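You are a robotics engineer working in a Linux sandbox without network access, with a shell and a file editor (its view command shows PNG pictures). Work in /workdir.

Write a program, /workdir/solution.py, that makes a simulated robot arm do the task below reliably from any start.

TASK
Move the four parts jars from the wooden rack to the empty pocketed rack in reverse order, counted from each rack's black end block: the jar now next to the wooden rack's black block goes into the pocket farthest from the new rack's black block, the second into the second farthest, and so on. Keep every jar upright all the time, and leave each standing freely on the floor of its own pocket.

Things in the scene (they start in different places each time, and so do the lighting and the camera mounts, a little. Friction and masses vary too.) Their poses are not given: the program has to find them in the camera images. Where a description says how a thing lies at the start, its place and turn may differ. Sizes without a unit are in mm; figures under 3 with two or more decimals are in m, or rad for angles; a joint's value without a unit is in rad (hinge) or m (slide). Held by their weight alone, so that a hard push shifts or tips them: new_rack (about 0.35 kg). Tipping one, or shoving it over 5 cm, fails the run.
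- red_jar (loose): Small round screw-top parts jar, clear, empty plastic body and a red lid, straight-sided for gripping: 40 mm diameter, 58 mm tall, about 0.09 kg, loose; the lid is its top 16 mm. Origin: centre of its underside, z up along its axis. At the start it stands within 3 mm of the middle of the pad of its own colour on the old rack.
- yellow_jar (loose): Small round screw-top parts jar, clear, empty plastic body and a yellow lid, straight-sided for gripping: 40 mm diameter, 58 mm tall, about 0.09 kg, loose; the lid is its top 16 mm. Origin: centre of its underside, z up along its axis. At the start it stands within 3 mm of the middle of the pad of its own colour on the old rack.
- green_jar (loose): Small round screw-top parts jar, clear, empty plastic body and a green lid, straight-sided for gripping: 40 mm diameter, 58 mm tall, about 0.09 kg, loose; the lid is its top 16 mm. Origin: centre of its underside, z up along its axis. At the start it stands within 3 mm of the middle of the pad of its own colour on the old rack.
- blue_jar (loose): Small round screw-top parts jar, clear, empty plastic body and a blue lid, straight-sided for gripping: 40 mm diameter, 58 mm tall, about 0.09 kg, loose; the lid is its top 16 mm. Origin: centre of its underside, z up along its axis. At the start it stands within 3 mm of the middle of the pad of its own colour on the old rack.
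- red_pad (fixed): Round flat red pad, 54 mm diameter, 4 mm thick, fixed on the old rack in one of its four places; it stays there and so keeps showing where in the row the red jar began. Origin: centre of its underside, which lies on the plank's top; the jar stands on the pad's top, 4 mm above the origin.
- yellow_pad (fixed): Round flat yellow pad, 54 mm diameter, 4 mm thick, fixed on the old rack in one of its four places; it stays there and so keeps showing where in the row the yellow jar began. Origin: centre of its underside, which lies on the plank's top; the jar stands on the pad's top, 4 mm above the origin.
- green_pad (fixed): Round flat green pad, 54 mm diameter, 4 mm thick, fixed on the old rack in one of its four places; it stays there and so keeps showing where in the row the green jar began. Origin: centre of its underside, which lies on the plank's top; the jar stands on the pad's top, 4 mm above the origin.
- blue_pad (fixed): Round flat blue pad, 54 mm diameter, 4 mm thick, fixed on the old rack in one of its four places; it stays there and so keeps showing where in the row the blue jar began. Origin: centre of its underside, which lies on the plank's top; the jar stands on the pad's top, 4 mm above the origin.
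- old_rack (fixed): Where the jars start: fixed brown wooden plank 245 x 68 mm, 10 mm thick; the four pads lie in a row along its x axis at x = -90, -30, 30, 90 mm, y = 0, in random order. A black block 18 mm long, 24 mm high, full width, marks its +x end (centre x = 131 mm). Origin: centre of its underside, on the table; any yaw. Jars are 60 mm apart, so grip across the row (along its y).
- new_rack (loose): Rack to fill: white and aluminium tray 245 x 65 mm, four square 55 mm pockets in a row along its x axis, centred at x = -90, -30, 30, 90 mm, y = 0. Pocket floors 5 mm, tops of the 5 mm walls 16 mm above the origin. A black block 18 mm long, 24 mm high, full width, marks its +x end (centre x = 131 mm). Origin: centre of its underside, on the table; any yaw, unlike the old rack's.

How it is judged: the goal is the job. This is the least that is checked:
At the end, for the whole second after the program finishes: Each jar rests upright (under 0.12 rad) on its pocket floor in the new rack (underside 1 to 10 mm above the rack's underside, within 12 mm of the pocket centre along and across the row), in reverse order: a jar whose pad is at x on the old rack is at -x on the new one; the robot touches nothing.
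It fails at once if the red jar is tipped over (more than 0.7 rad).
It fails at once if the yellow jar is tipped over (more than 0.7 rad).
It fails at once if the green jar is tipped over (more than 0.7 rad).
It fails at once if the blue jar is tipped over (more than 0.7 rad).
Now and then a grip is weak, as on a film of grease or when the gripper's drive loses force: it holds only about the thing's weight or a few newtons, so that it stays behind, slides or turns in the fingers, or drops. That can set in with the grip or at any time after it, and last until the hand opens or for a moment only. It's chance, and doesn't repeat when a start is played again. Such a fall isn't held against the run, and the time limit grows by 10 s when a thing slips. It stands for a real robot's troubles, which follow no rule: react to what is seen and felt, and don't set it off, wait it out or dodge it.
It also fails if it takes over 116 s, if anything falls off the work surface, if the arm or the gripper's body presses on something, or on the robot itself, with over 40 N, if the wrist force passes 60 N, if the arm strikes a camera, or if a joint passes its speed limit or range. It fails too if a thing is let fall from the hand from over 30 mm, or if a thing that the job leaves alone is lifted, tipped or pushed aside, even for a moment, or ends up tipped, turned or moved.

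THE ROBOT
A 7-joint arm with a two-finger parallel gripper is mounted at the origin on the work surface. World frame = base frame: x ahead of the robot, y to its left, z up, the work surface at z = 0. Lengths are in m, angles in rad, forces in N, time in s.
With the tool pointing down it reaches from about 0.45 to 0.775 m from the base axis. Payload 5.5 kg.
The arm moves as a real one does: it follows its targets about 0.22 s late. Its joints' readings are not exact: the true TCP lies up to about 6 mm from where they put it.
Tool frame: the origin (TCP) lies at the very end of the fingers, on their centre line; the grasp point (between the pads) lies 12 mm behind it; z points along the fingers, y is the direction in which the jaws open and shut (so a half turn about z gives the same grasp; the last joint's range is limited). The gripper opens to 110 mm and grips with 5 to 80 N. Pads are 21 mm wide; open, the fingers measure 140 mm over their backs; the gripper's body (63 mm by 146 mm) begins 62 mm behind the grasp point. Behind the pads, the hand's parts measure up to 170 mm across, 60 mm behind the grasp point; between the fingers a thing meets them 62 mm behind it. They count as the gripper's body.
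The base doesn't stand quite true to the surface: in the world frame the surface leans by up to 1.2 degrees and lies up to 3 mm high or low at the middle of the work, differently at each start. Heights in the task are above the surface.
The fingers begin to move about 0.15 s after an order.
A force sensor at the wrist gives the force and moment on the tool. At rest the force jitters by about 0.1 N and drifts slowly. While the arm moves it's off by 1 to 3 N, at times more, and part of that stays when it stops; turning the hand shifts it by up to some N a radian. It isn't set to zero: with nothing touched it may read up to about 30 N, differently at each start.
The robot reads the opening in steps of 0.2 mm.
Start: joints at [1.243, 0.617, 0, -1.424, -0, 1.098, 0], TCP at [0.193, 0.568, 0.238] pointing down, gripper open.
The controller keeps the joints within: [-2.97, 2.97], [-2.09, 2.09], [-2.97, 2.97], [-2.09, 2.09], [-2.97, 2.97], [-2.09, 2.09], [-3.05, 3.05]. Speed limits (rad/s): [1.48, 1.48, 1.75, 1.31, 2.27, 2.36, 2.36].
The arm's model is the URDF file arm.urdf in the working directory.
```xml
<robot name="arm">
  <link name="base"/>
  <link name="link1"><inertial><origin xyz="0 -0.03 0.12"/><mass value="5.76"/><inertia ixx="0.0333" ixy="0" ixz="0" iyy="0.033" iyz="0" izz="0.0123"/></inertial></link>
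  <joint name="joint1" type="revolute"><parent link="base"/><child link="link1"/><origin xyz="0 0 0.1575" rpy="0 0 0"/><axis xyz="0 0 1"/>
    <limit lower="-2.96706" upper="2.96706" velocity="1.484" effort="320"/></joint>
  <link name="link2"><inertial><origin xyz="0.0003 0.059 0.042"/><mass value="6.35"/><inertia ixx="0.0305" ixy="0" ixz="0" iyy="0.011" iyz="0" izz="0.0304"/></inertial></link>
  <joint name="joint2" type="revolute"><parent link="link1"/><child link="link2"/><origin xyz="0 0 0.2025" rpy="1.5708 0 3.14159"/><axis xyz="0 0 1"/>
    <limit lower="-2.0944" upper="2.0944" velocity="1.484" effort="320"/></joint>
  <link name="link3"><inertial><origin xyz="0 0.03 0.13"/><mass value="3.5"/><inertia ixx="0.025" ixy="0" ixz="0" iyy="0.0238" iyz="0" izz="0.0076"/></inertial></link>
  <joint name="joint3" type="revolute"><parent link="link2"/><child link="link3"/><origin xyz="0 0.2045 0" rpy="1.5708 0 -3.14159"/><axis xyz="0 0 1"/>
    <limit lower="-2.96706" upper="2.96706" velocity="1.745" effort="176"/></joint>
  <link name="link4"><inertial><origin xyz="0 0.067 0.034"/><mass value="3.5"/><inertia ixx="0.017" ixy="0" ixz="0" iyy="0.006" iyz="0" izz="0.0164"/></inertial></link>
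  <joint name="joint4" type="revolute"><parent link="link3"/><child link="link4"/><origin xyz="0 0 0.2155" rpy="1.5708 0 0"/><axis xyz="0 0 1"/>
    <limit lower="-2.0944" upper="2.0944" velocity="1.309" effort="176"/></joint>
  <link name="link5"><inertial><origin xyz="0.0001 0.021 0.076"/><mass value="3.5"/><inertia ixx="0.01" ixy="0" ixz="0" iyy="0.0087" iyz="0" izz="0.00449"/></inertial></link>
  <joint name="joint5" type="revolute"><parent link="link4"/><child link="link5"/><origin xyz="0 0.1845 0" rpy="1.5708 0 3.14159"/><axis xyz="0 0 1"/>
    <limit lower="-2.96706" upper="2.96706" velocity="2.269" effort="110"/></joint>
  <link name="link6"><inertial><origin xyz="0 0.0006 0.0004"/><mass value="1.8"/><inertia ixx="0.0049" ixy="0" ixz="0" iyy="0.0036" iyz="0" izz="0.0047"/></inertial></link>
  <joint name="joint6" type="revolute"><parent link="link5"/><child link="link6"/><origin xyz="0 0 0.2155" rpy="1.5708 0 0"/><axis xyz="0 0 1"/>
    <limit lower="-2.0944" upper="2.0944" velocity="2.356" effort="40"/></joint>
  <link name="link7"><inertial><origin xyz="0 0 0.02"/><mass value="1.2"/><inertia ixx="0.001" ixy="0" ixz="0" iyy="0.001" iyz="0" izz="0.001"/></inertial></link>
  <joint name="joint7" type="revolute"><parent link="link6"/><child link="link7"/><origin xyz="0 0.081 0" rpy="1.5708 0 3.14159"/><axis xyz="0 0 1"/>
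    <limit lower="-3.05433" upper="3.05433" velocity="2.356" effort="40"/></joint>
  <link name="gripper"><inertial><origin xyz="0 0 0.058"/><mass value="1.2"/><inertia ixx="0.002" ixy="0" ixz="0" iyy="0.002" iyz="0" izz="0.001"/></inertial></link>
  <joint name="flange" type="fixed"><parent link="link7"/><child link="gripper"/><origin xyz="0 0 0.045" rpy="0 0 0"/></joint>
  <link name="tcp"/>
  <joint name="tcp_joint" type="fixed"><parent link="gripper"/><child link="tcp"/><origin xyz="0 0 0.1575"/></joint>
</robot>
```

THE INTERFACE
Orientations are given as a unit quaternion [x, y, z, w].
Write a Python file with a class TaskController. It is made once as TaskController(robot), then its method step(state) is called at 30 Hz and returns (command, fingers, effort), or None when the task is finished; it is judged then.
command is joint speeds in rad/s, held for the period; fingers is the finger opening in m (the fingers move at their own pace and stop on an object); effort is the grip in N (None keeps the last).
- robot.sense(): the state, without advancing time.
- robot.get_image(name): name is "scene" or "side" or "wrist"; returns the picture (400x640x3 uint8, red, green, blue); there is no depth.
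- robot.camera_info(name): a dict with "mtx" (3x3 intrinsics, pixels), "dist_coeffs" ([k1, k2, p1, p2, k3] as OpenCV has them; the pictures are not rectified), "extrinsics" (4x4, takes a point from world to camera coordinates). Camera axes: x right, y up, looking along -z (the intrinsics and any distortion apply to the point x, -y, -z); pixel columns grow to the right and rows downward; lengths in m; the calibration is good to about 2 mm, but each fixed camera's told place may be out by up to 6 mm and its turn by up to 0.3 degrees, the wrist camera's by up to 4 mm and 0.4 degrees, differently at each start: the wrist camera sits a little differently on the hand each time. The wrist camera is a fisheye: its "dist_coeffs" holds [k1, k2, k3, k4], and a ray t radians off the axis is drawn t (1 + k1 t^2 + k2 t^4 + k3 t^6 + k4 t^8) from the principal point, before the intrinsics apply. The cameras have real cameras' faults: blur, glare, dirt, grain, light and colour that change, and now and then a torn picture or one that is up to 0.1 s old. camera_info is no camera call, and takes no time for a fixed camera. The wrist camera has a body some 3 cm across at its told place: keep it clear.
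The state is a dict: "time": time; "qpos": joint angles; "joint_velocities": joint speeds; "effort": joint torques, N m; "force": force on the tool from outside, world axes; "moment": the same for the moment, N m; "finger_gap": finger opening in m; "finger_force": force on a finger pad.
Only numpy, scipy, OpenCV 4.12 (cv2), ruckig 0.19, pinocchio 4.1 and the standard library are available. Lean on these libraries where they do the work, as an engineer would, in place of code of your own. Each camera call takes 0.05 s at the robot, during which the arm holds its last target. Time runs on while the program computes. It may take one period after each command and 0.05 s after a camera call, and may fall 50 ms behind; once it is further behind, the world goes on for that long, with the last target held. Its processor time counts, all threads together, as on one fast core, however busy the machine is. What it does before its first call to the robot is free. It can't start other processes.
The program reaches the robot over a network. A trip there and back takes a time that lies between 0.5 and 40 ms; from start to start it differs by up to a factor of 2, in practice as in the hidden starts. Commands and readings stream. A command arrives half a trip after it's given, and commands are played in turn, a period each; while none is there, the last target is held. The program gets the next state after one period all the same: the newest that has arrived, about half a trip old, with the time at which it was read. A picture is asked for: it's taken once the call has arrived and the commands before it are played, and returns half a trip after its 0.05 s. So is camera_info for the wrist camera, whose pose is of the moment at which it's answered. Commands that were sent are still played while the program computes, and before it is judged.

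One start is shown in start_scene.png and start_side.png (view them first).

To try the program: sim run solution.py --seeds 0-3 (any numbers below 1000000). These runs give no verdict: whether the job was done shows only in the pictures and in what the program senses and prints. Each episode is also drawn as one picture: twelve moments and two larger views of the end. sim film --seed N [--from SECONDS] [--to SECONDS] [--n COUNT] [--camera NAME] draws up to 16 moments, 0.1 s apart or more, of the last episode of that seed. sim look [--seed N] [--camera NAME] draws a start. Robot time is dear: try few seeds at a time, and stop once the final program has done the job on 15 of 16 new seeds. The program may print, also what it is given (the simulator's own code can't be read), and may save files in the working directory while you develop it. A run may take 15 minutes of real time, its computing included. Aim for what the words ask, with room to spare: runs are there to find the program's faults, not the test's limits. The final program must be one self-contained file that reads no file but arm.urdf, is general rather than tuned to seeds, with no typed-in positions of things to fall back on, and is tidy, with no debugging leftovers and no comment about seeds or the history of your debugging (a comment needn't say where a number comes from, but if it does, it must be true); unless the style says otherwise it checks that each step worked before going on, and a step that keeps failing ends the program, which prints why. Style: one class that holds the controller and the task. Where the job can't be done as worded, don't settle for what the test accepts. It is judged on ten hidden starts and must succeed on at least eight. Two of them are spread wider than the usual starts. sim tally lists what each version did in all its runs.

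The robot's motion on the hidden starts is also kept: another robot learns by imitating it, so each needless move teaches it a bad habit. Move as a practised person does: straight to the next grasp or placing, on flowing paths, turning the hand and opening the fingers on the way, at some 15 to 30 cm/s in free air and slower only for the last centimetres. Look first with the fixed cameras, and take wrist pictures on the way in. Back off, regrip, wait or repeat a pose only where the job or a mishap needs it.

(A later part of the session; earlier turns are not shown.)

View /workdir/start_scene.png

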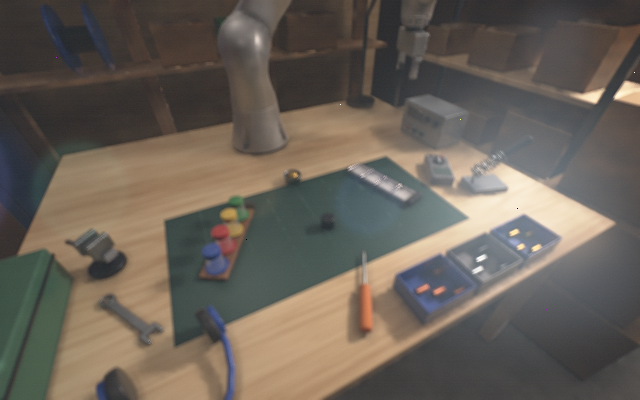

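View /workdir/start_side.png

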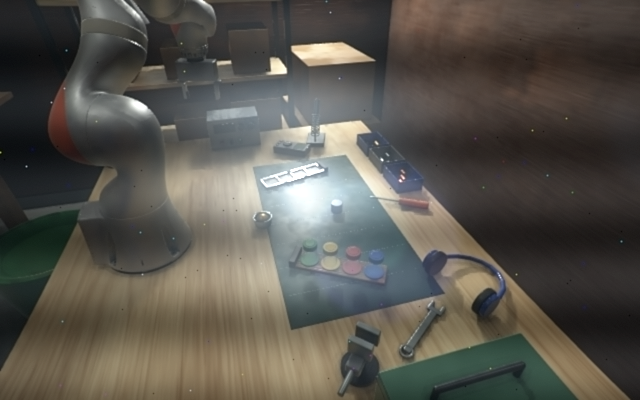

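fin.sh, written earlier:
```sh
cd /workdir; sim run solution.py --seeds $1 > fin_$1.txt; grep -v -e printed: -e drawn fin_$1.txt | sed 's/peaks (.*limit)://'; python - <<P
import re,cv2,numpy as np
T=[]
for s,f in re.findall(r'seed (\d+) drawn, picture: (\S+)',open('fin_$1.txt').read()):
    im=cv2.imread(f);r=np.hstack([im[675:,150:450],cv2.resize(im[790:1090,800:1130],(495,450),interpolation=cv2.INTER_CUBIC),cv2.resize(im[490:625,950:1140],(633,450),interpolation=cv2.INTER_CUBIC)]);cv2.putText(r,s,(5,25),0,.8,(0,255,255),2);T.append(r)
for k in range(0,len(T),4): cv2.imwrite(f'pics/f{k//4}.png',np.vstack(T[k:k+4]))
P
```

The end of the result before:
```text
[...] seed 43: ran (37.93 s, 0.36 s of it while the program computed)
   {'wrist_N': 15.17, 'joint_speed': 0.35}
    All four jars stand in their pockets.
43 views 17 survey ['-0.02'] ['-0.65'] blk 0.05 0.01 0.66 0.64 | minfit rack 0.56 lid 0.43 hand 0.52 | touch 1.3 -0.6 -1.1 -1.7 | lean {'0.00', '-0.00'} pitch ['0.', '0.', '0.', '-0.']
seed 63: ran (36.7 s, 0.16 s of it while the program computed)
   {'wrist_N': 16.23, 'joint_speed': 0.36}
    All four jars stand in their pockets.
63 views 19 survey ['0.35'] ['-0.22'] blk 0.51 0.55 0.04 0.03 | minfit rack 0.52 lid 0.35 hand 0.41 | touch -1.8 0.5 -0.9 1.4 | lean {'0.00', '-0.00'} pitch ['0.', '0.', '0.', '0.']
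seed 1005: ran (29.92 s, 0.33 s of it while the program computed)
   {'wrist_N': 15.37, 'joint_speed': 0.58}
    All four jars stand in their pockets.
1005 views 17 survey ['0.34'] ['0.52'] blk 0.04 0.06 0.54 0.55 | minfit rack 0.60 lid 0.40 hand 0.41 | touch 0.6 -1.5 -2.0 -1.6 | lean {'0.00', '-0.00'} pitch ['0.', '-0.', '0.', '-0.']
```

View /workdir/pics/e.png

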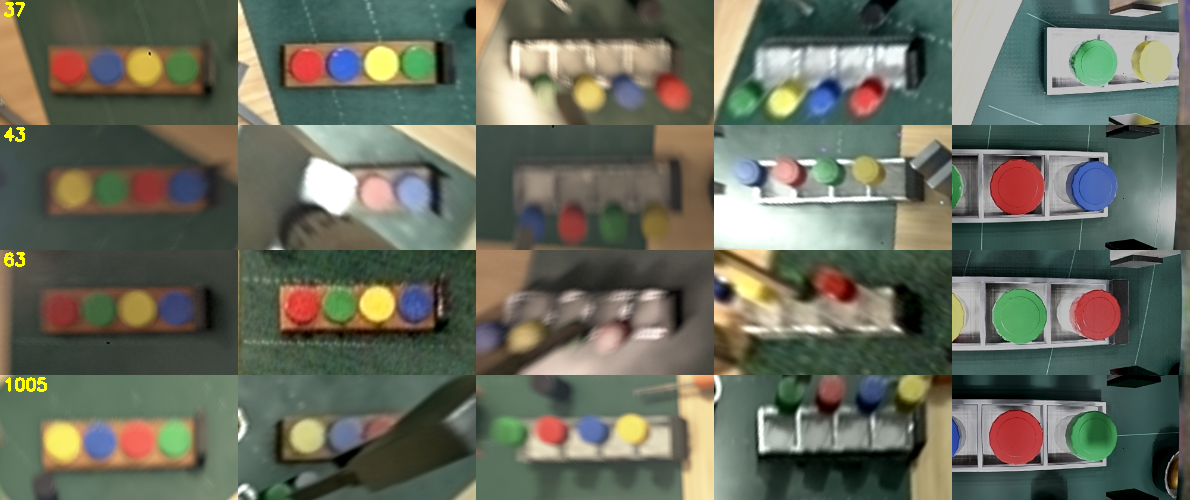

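```bash
cd /workdir && bash dev/fin.sh 2000-2007
```

View /workdir/pics/f0.png

View /workdir/pics/f1.png

```text
seed 2000: ran (34.78 s, 0.25 s of it while the program computed)
   {'wrist_N': 15.72, 'joint_speed': 0.37}
    All four jars stand in their pockets.
seed 2001: ran (33.52 s, 0.28 s of it while the program computed)
   {'wrist_N': 14.47, 'joint_speed': 0.67}
    The grip is weak; gripping again.
    All four jars stand in their pockets.
seed 2002: ran (35.19 s, 0.46 s of it while the program computed)
   {'wrist_N': 17.48, 'joint_speed': 0.39}
    All four jars stand in their pockets.
seed 2003: ran (35.55 s, 0.27 s of it while the program computed)
   {'wrist_N': 17.35, 'joint_speed': 0.58}
    All four jars stand in their pockets.
seed 2004: ran (41.03 s, 0.19 s of it while the program computed)
   {'wrist_N': 16.63, 'joint_speed': 0.34}
    All four jars stand in their pockets.
seed 2005: ran (31.72 s, 0.28 s of it while the program computed)
   {'wrist_N': 14.65, 'joint_speed': 0.65}
    The grip is weak; gripping again.
    All four jars stand in their pockets.
seed 2006: ran (34.88 s, 0.35 s of it while the program computed)
   {'wrist_N': 13.94, 'joint_speed': 0.36}
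    All four jars stand in their pockets.
seed 2007: ran (41.04 s, 0.37 s of it while the program computed)
   {'wrist_N': 16.65, 'joint_speed': 0.27}
    All four jars stand in their pockets.
8 run
```

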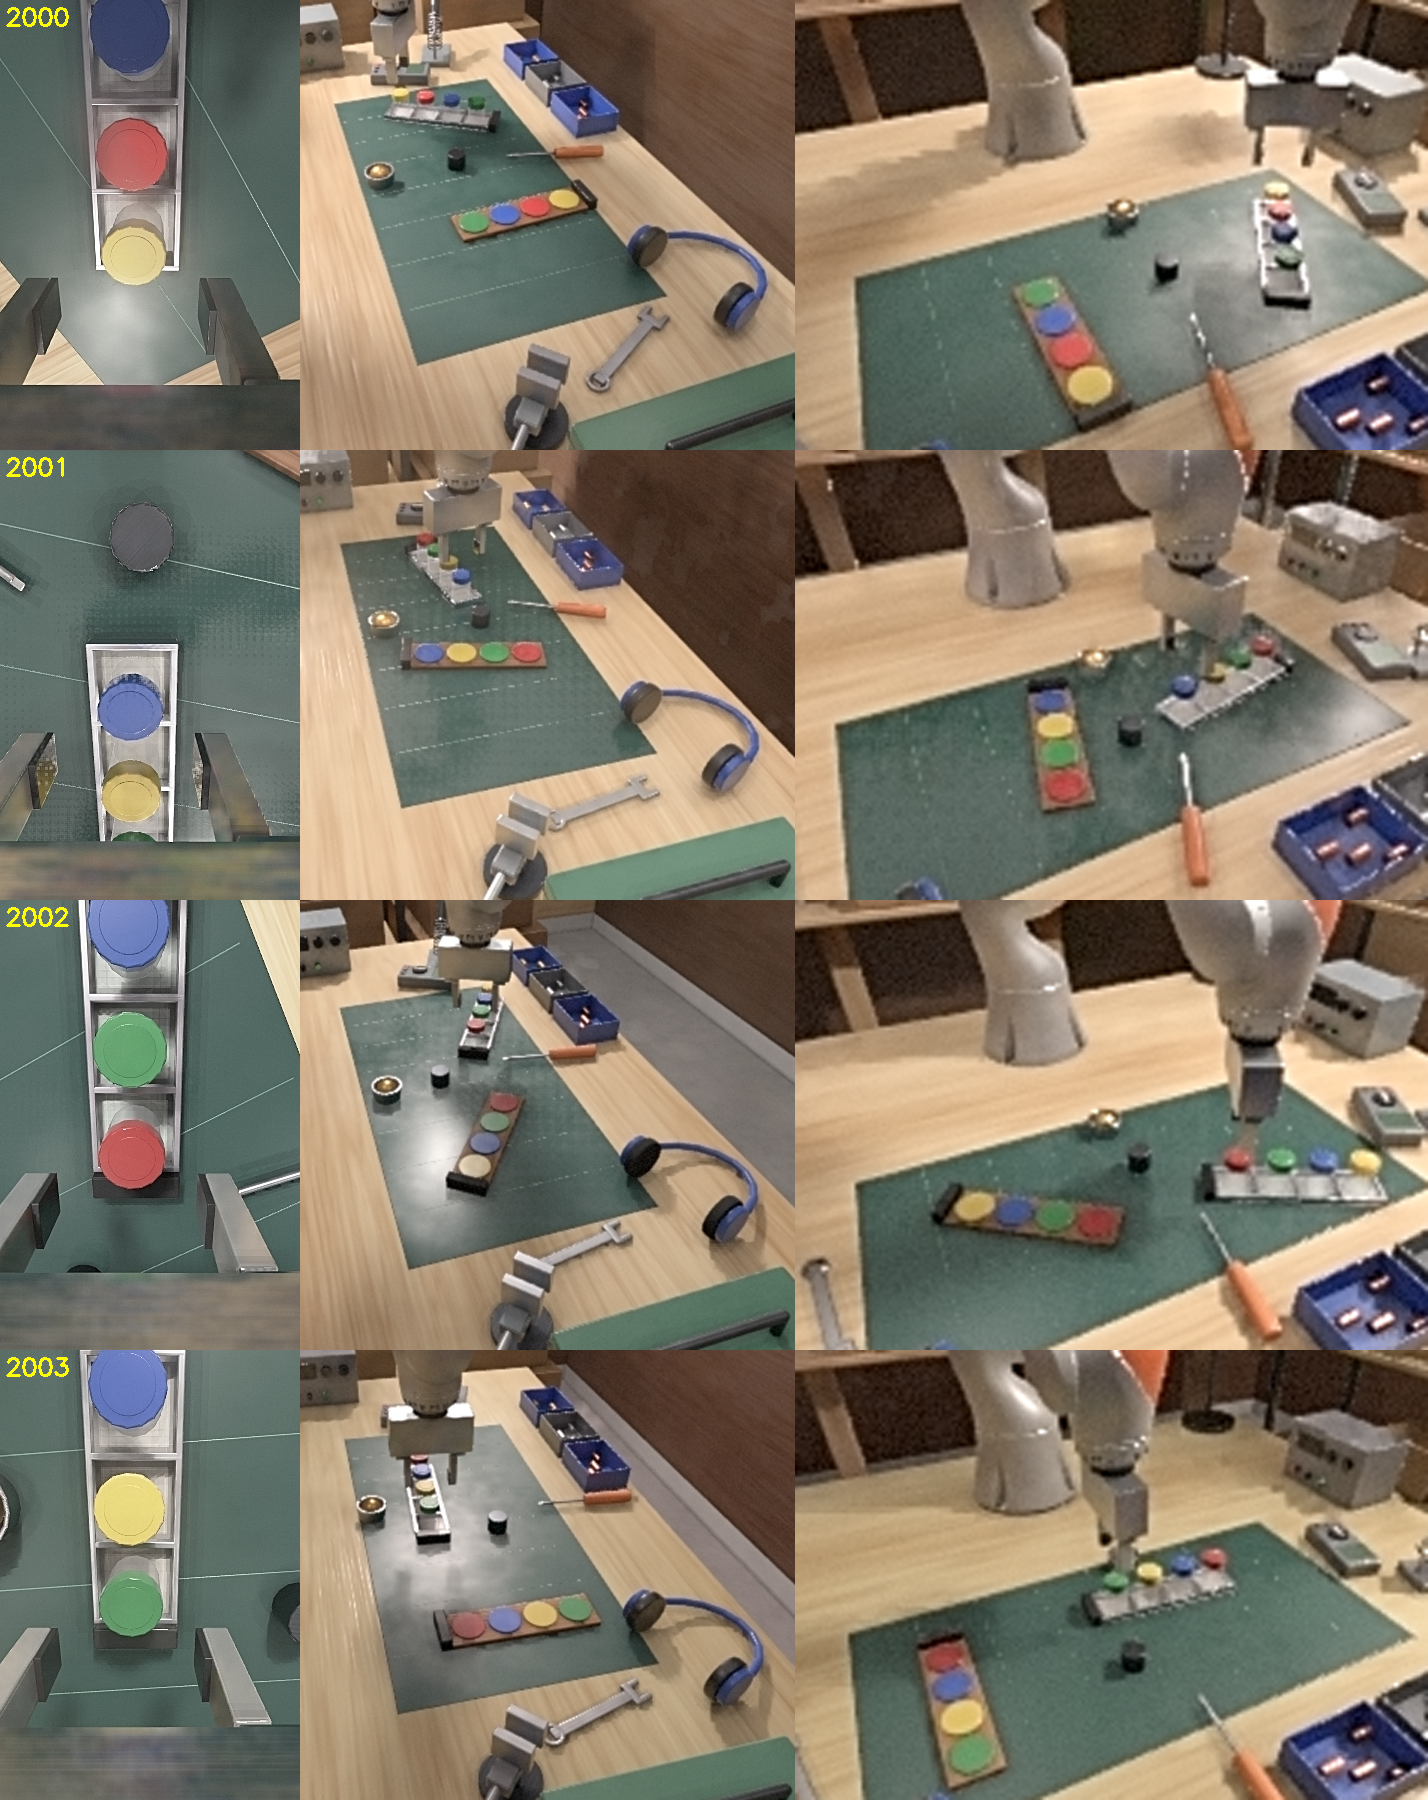

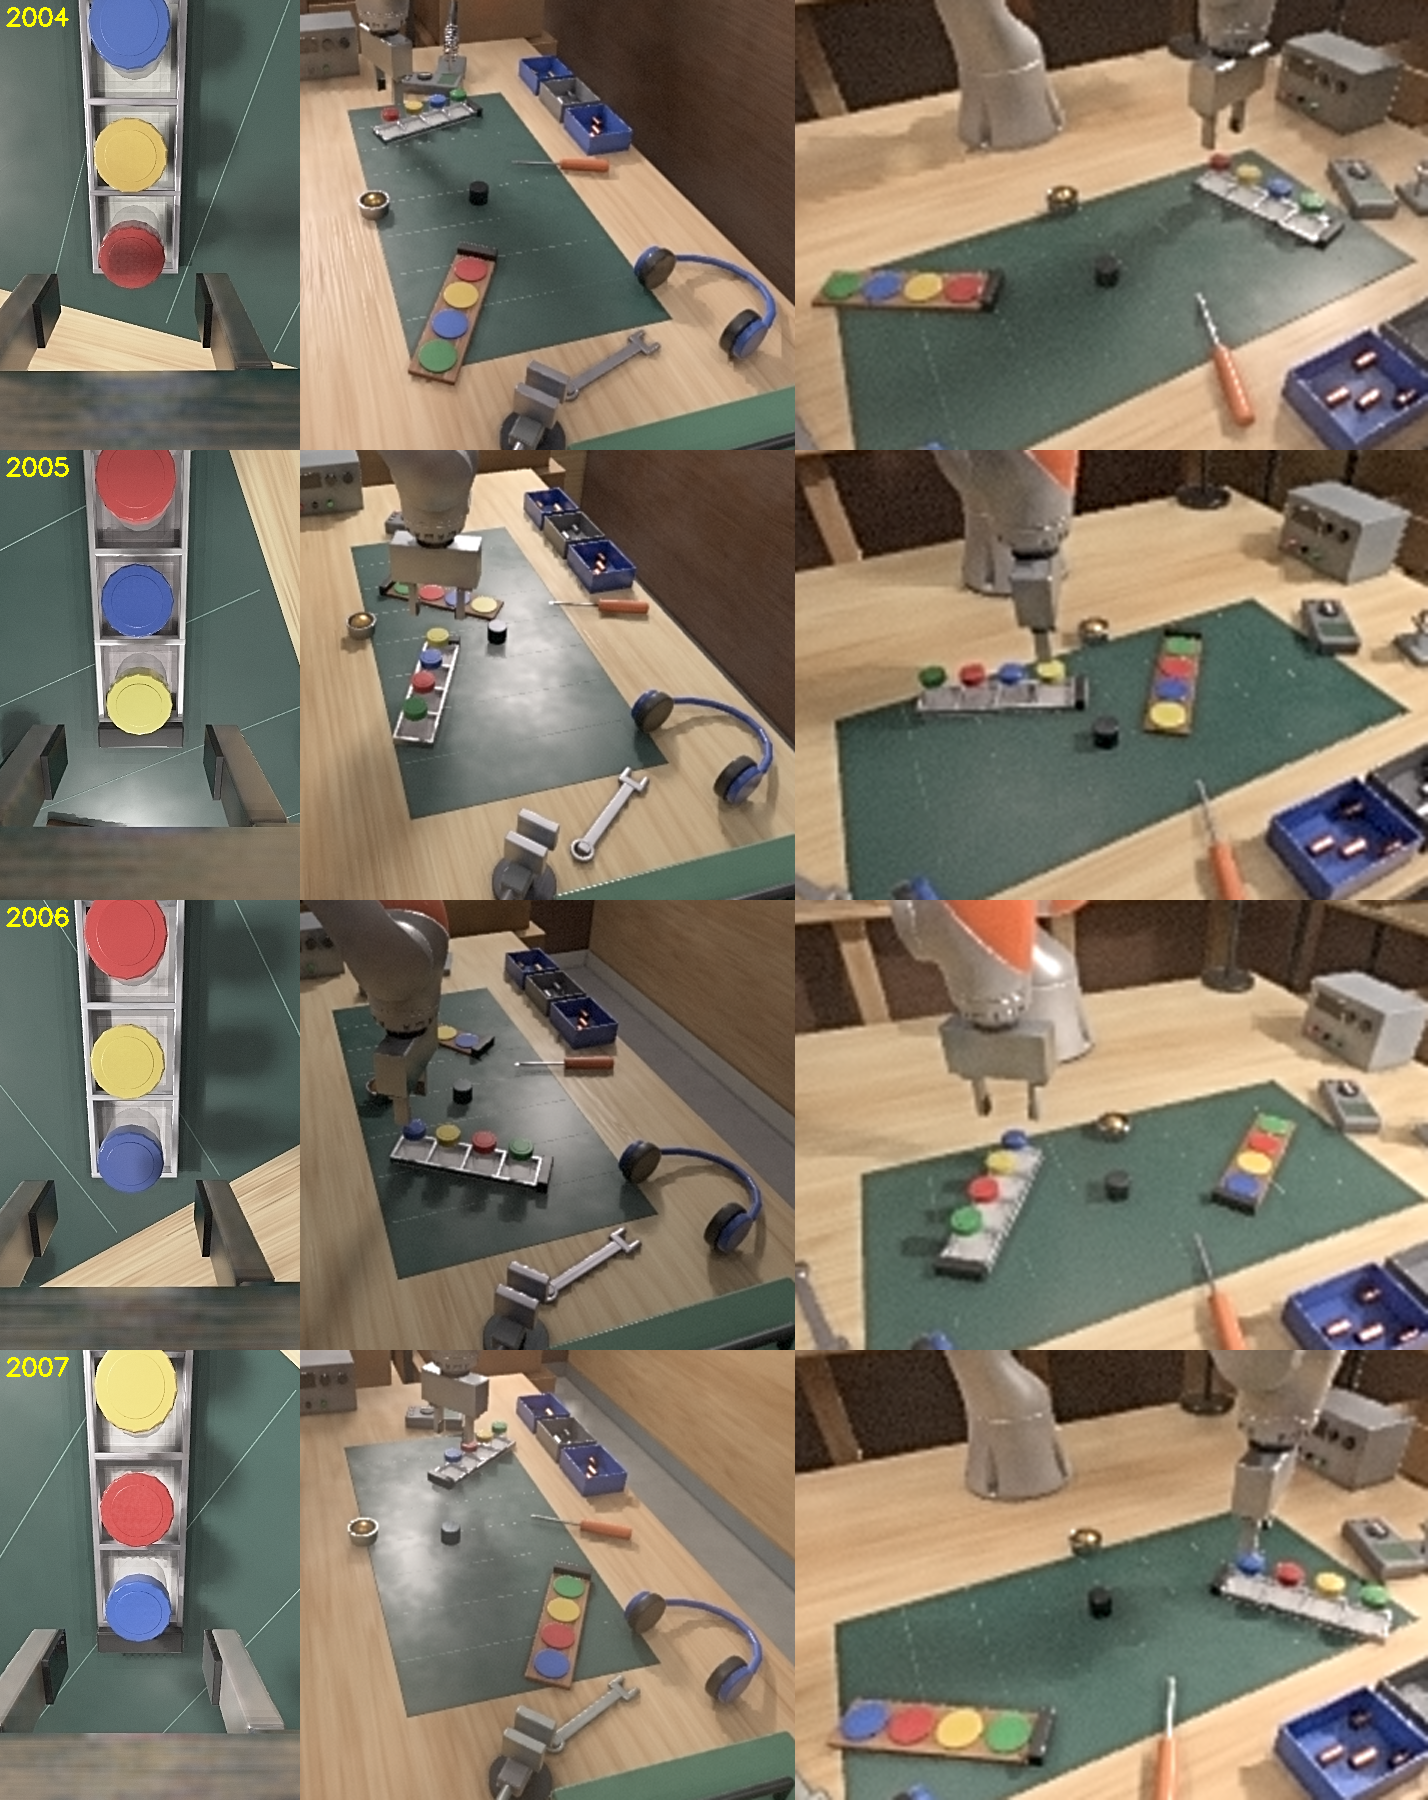

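```bash
cd /workdir && bash dev/fin.sh 2008-2015
```

View /workdir/pics/f0.png

View /workdir/pics/f1.png

```text
seed 2008: ran (30.83 s, 0.32 s of it while the program computed)
   {'wrist_N': 16.38, 'joint_speed': 0.63}
    All four jars stand in their pockets.
seed 2009: ran (39.08 s, 0.33 s of it while the program computed)
   {'wrist_N': 15.16, 'joint_speed': 0.67}
    It is not clear which end has the black block; taking a better look.
    The grip is weak; gripping again.
    All four jars stand in their pockets.
seed 2010: ran (34.56 s, 0.3 s of it while the program computed)
   {'wrist_N': 17.27, 'joint_speed': 0.4}
    All four jars stand in their pockets.
seed 2011: ran (35.22 s, 0.26 s of it while the program computed)
   {'wrist_N': 15.18, 'joint_speed': 0.3}
    The grip is weak; gripping again.
    All four jars stand in their pockets.
seed 2012: ran (31.79 s, 0.28 s of it while the program computed)
   {'wrist_N': 15.59, 'joint_speed': 0.64}
    All four jars stand in their pockets.
seed 2013: ran (31.85 s, 0.31 s of it while the program computed)
   {'wrist_N': 17.58, 'joint_speed': 0.46}
    All four jars stand in their pockets.
seed 2014: ran (32.45 s, 0.28 s of it while the program computed)
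   {'wrist_N': 16.75, 'joint_speed': 0.66}
    All four jars stand in their pockets.
seed 2015: ran (33.01 s, 0.24 s of it while the program computed)
   {'wrist_N': 17.37, 'joint_speed': 0.52}
    All four jars stand in their pockets.
8 run
```

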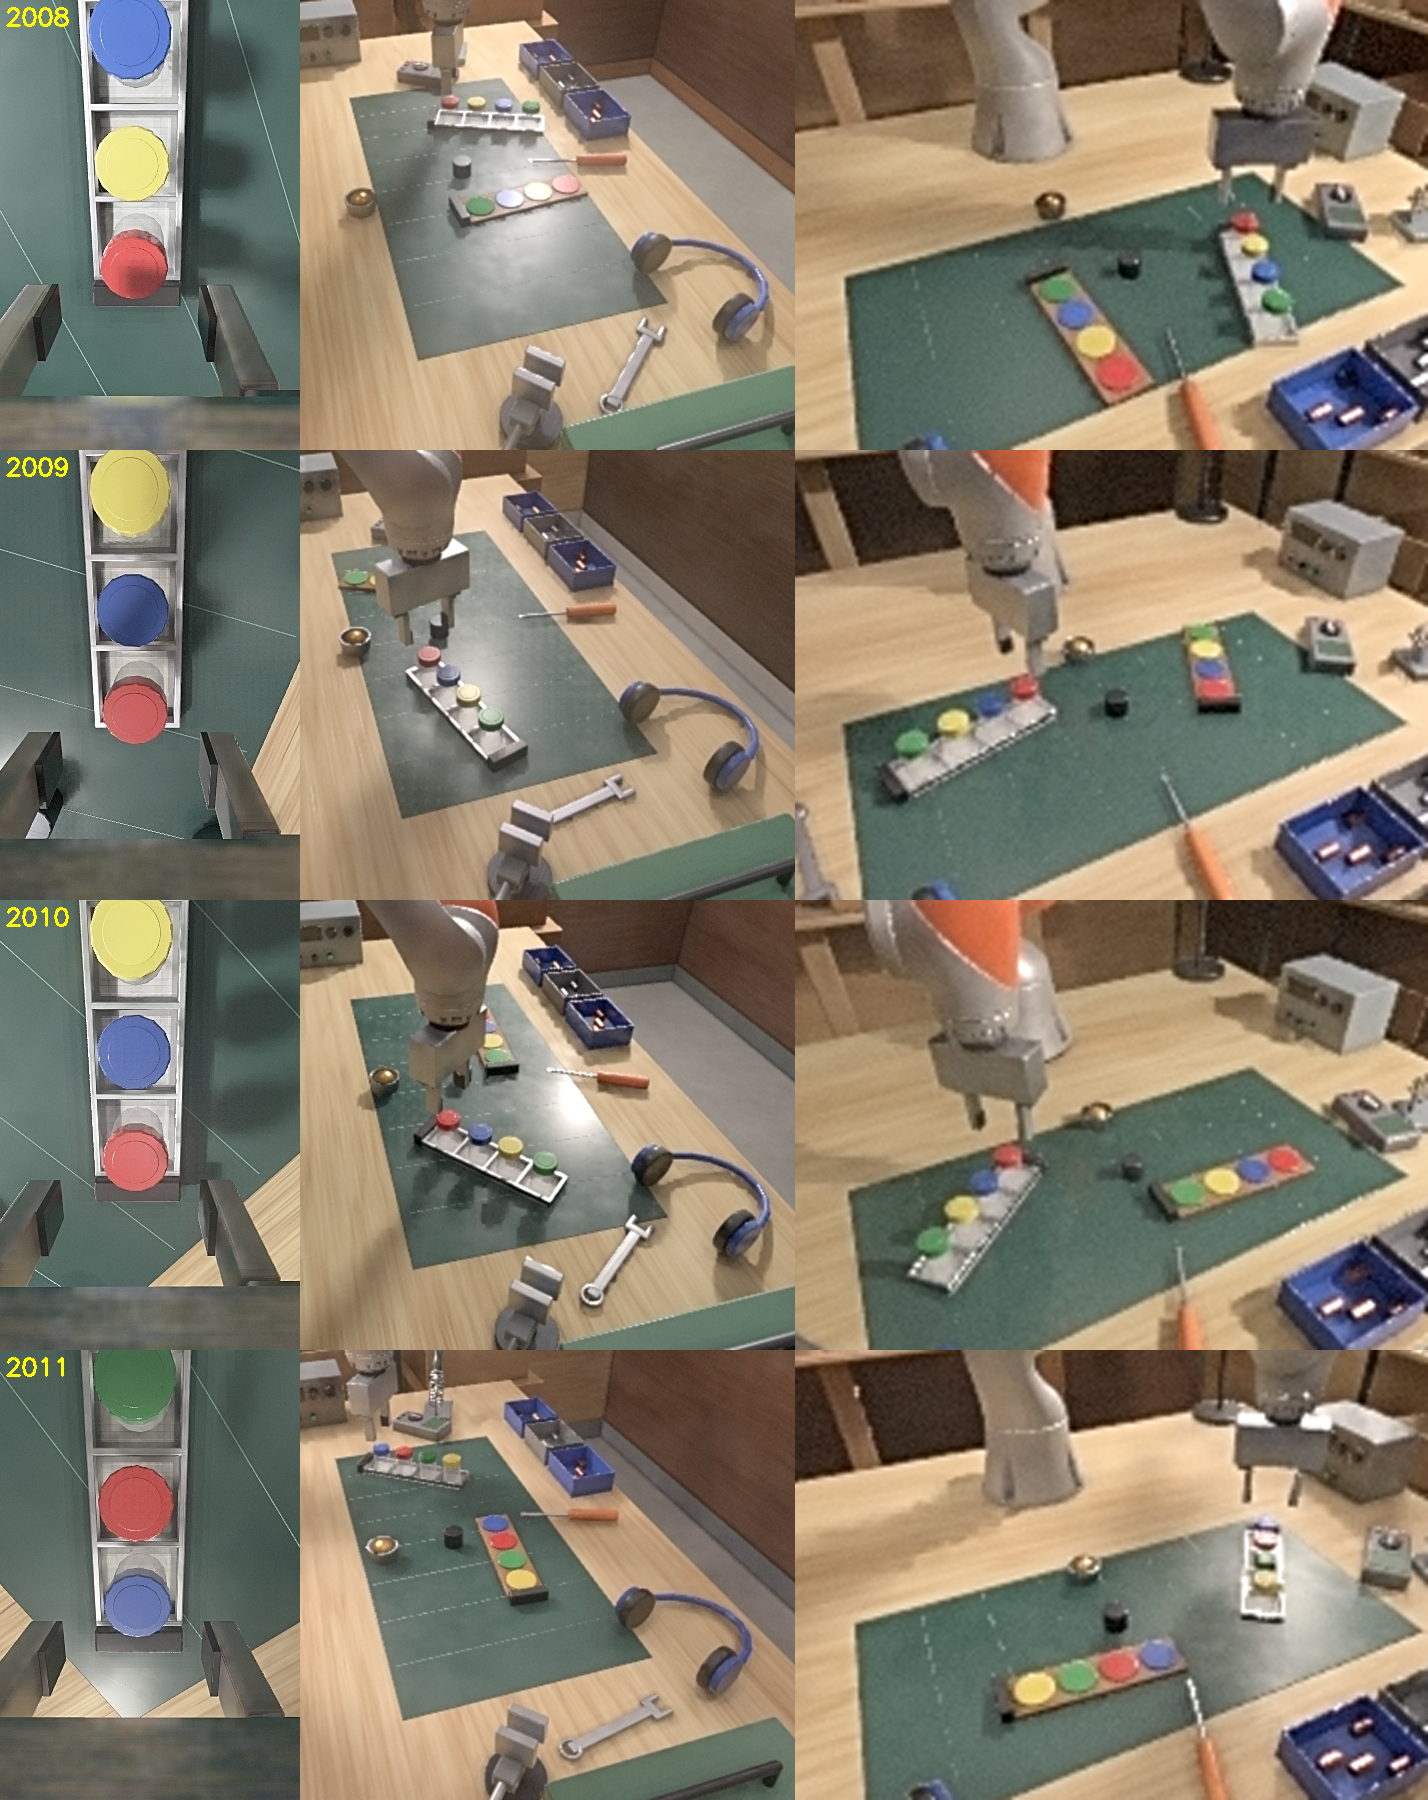

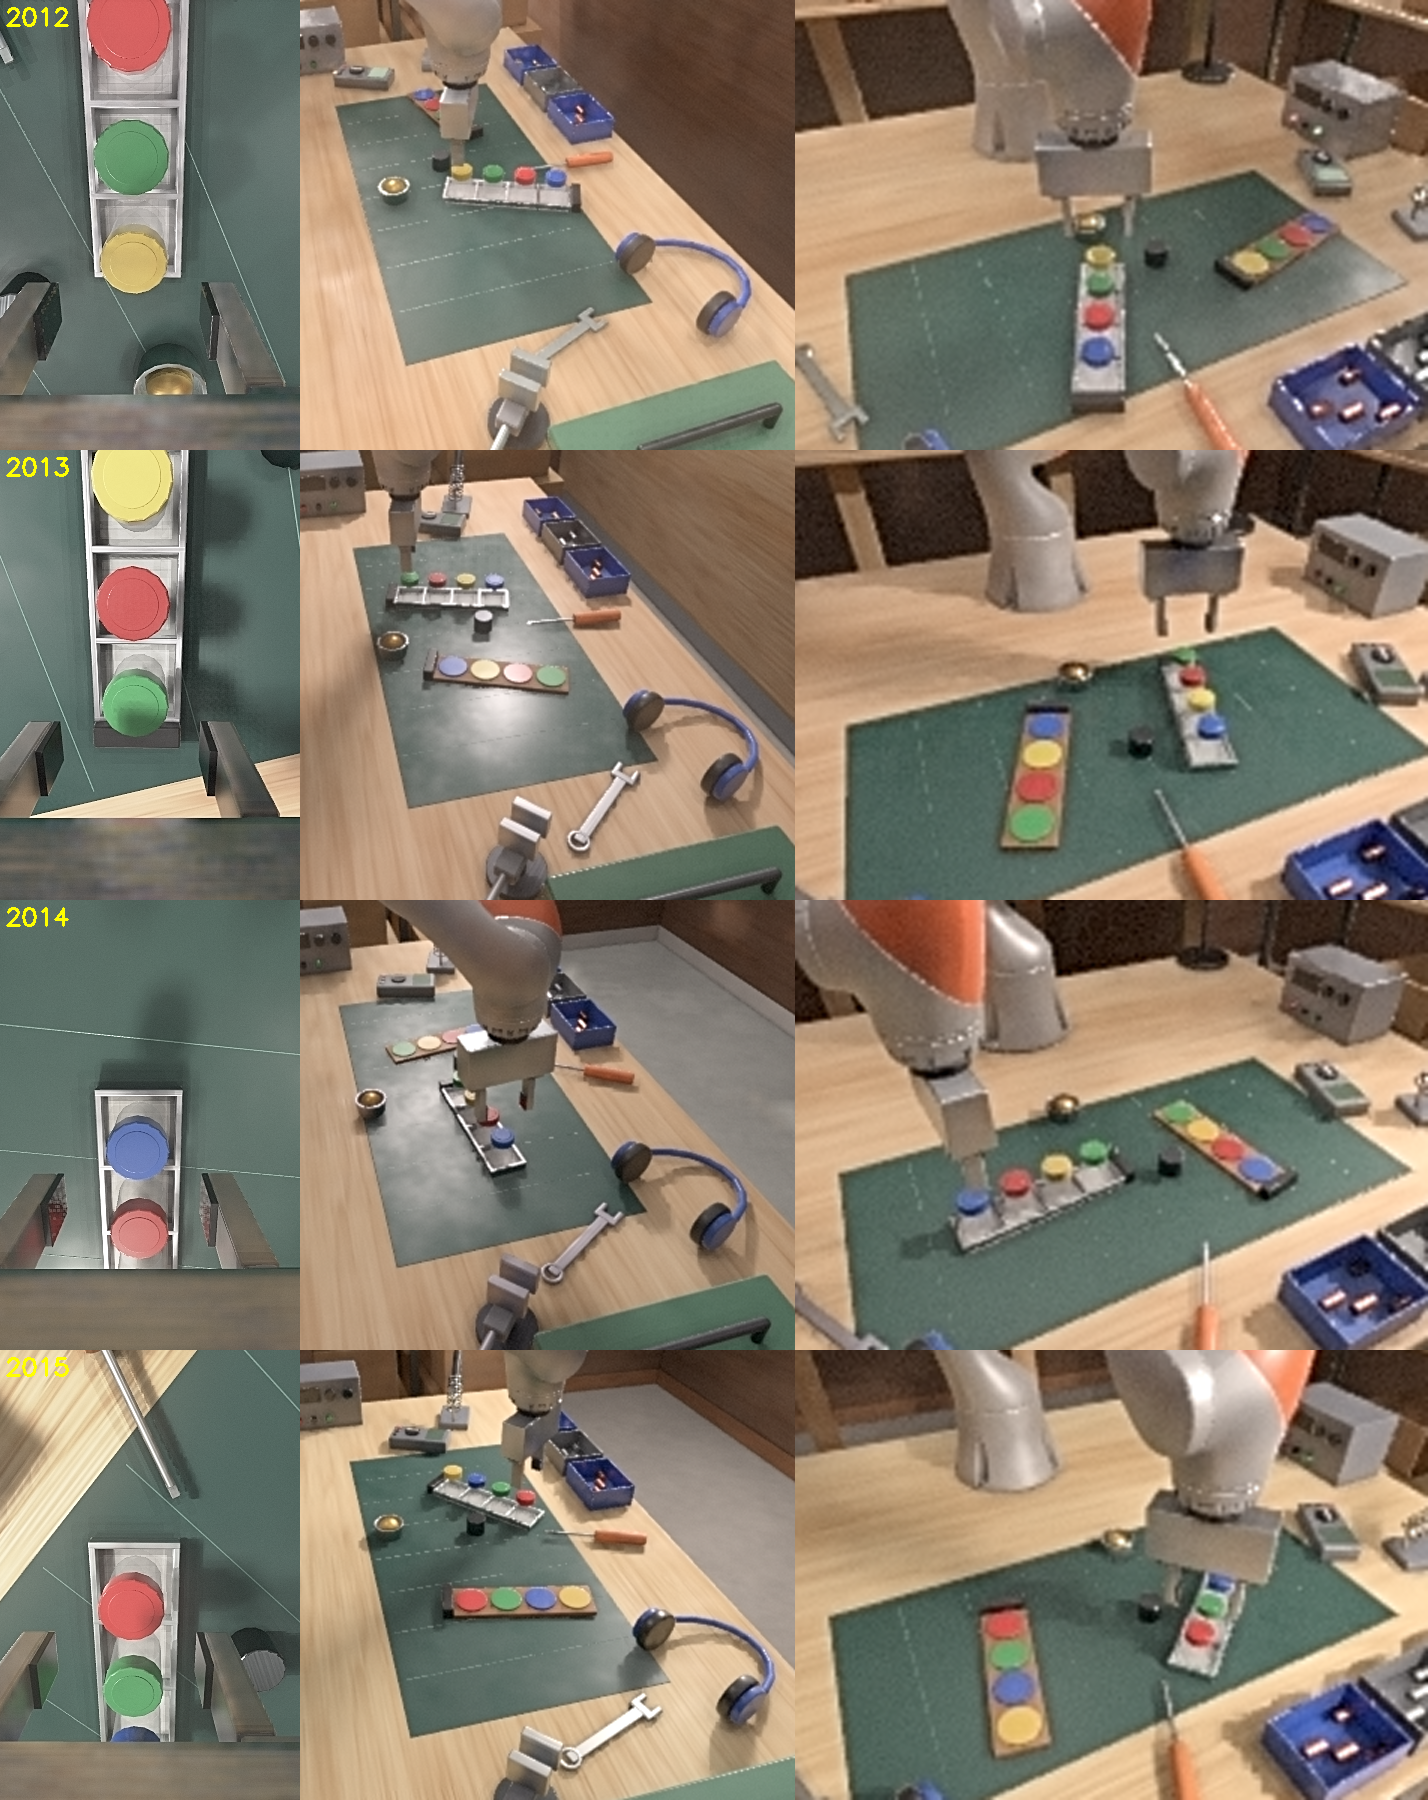

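```bash
cd /workdir && sim tally | cut -c1-220 | tail -70; grep -n -i -E "seed|debug|pickle|open\(" solution.py; wc -l solution.py
```

```text
versions 1-3: 80 runs
version 4, dev/logged.py: 4 runs, on seeds 2-5; peak wrist force 11 N, highest fall 0 mm, largest shift of a thing to be left alone 0 mm
version 5, dev/logged.py: 1 runs, on seeds 6; peak wrist force 5 N, highest fall 70 mm, largest shift of a thing to be left alone 0 mm
version 6, dev/logged.py: 8 runs, on seeds 6-13; peak wrist force 11 N, highest fall 0 mm, largest shift of a thing to be left alone 0 mm
version 7, dev/logged.py: 4 runs, on seeds 0,10,18,28; peak wrist force 64 N, highest fall 2 mm, largest shift of a thing to be left alone 0 mm
version 8, dev/logged.py: 1 runs, on seeds 26; peak wrist force 66 N, highest fall 75 mm, largest shift of a thing to be left alone 0 mm
version 9, dev/logged.py: 5 runs, on seeds 0,10,22,28-29; peak wrist force 17 N, highest fall 0 mm, largest shift of a thing to be left alone 0 mm
version 10, dev/logged.py: 2 runs, on seeds 12,26; peak wrist force 18 N, highest fall 70 mm, largest shift of a thing to be left alone 2 mm
version 11, dev/logged.py: 1 runs, on seeds 12; peak wrist force 17 N, highest fall 64 mm, largest shift of a thing to be left alone 0 mm
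version 12, dev/logged.py: 4 runs, on seeds 16,21,29,1005; peak wrist force 17 N, highest fall 0 mm, largest shift of a thing to be left alone 0 mm
version 13, solution.py: 8 runs, on seeds 1000-1007; peak wrist force 18 N, highest fall 0 mm, largest shift of a thing to be left alone 0 mm
version 14, dev/logged.py: 4 runs, on seeds 37,43,63,1005; peak wrist force 17 N, highest fall 0 mm, largest shift of a thing to be left alone 0 mm
version 15, solution.py as it stands: 16 runs, on seeds 2000-2015; peak wrist force 18 N, highest fall 0 mm, largest shift of a thing to be left alone 0 mm
1011 solution.py
```

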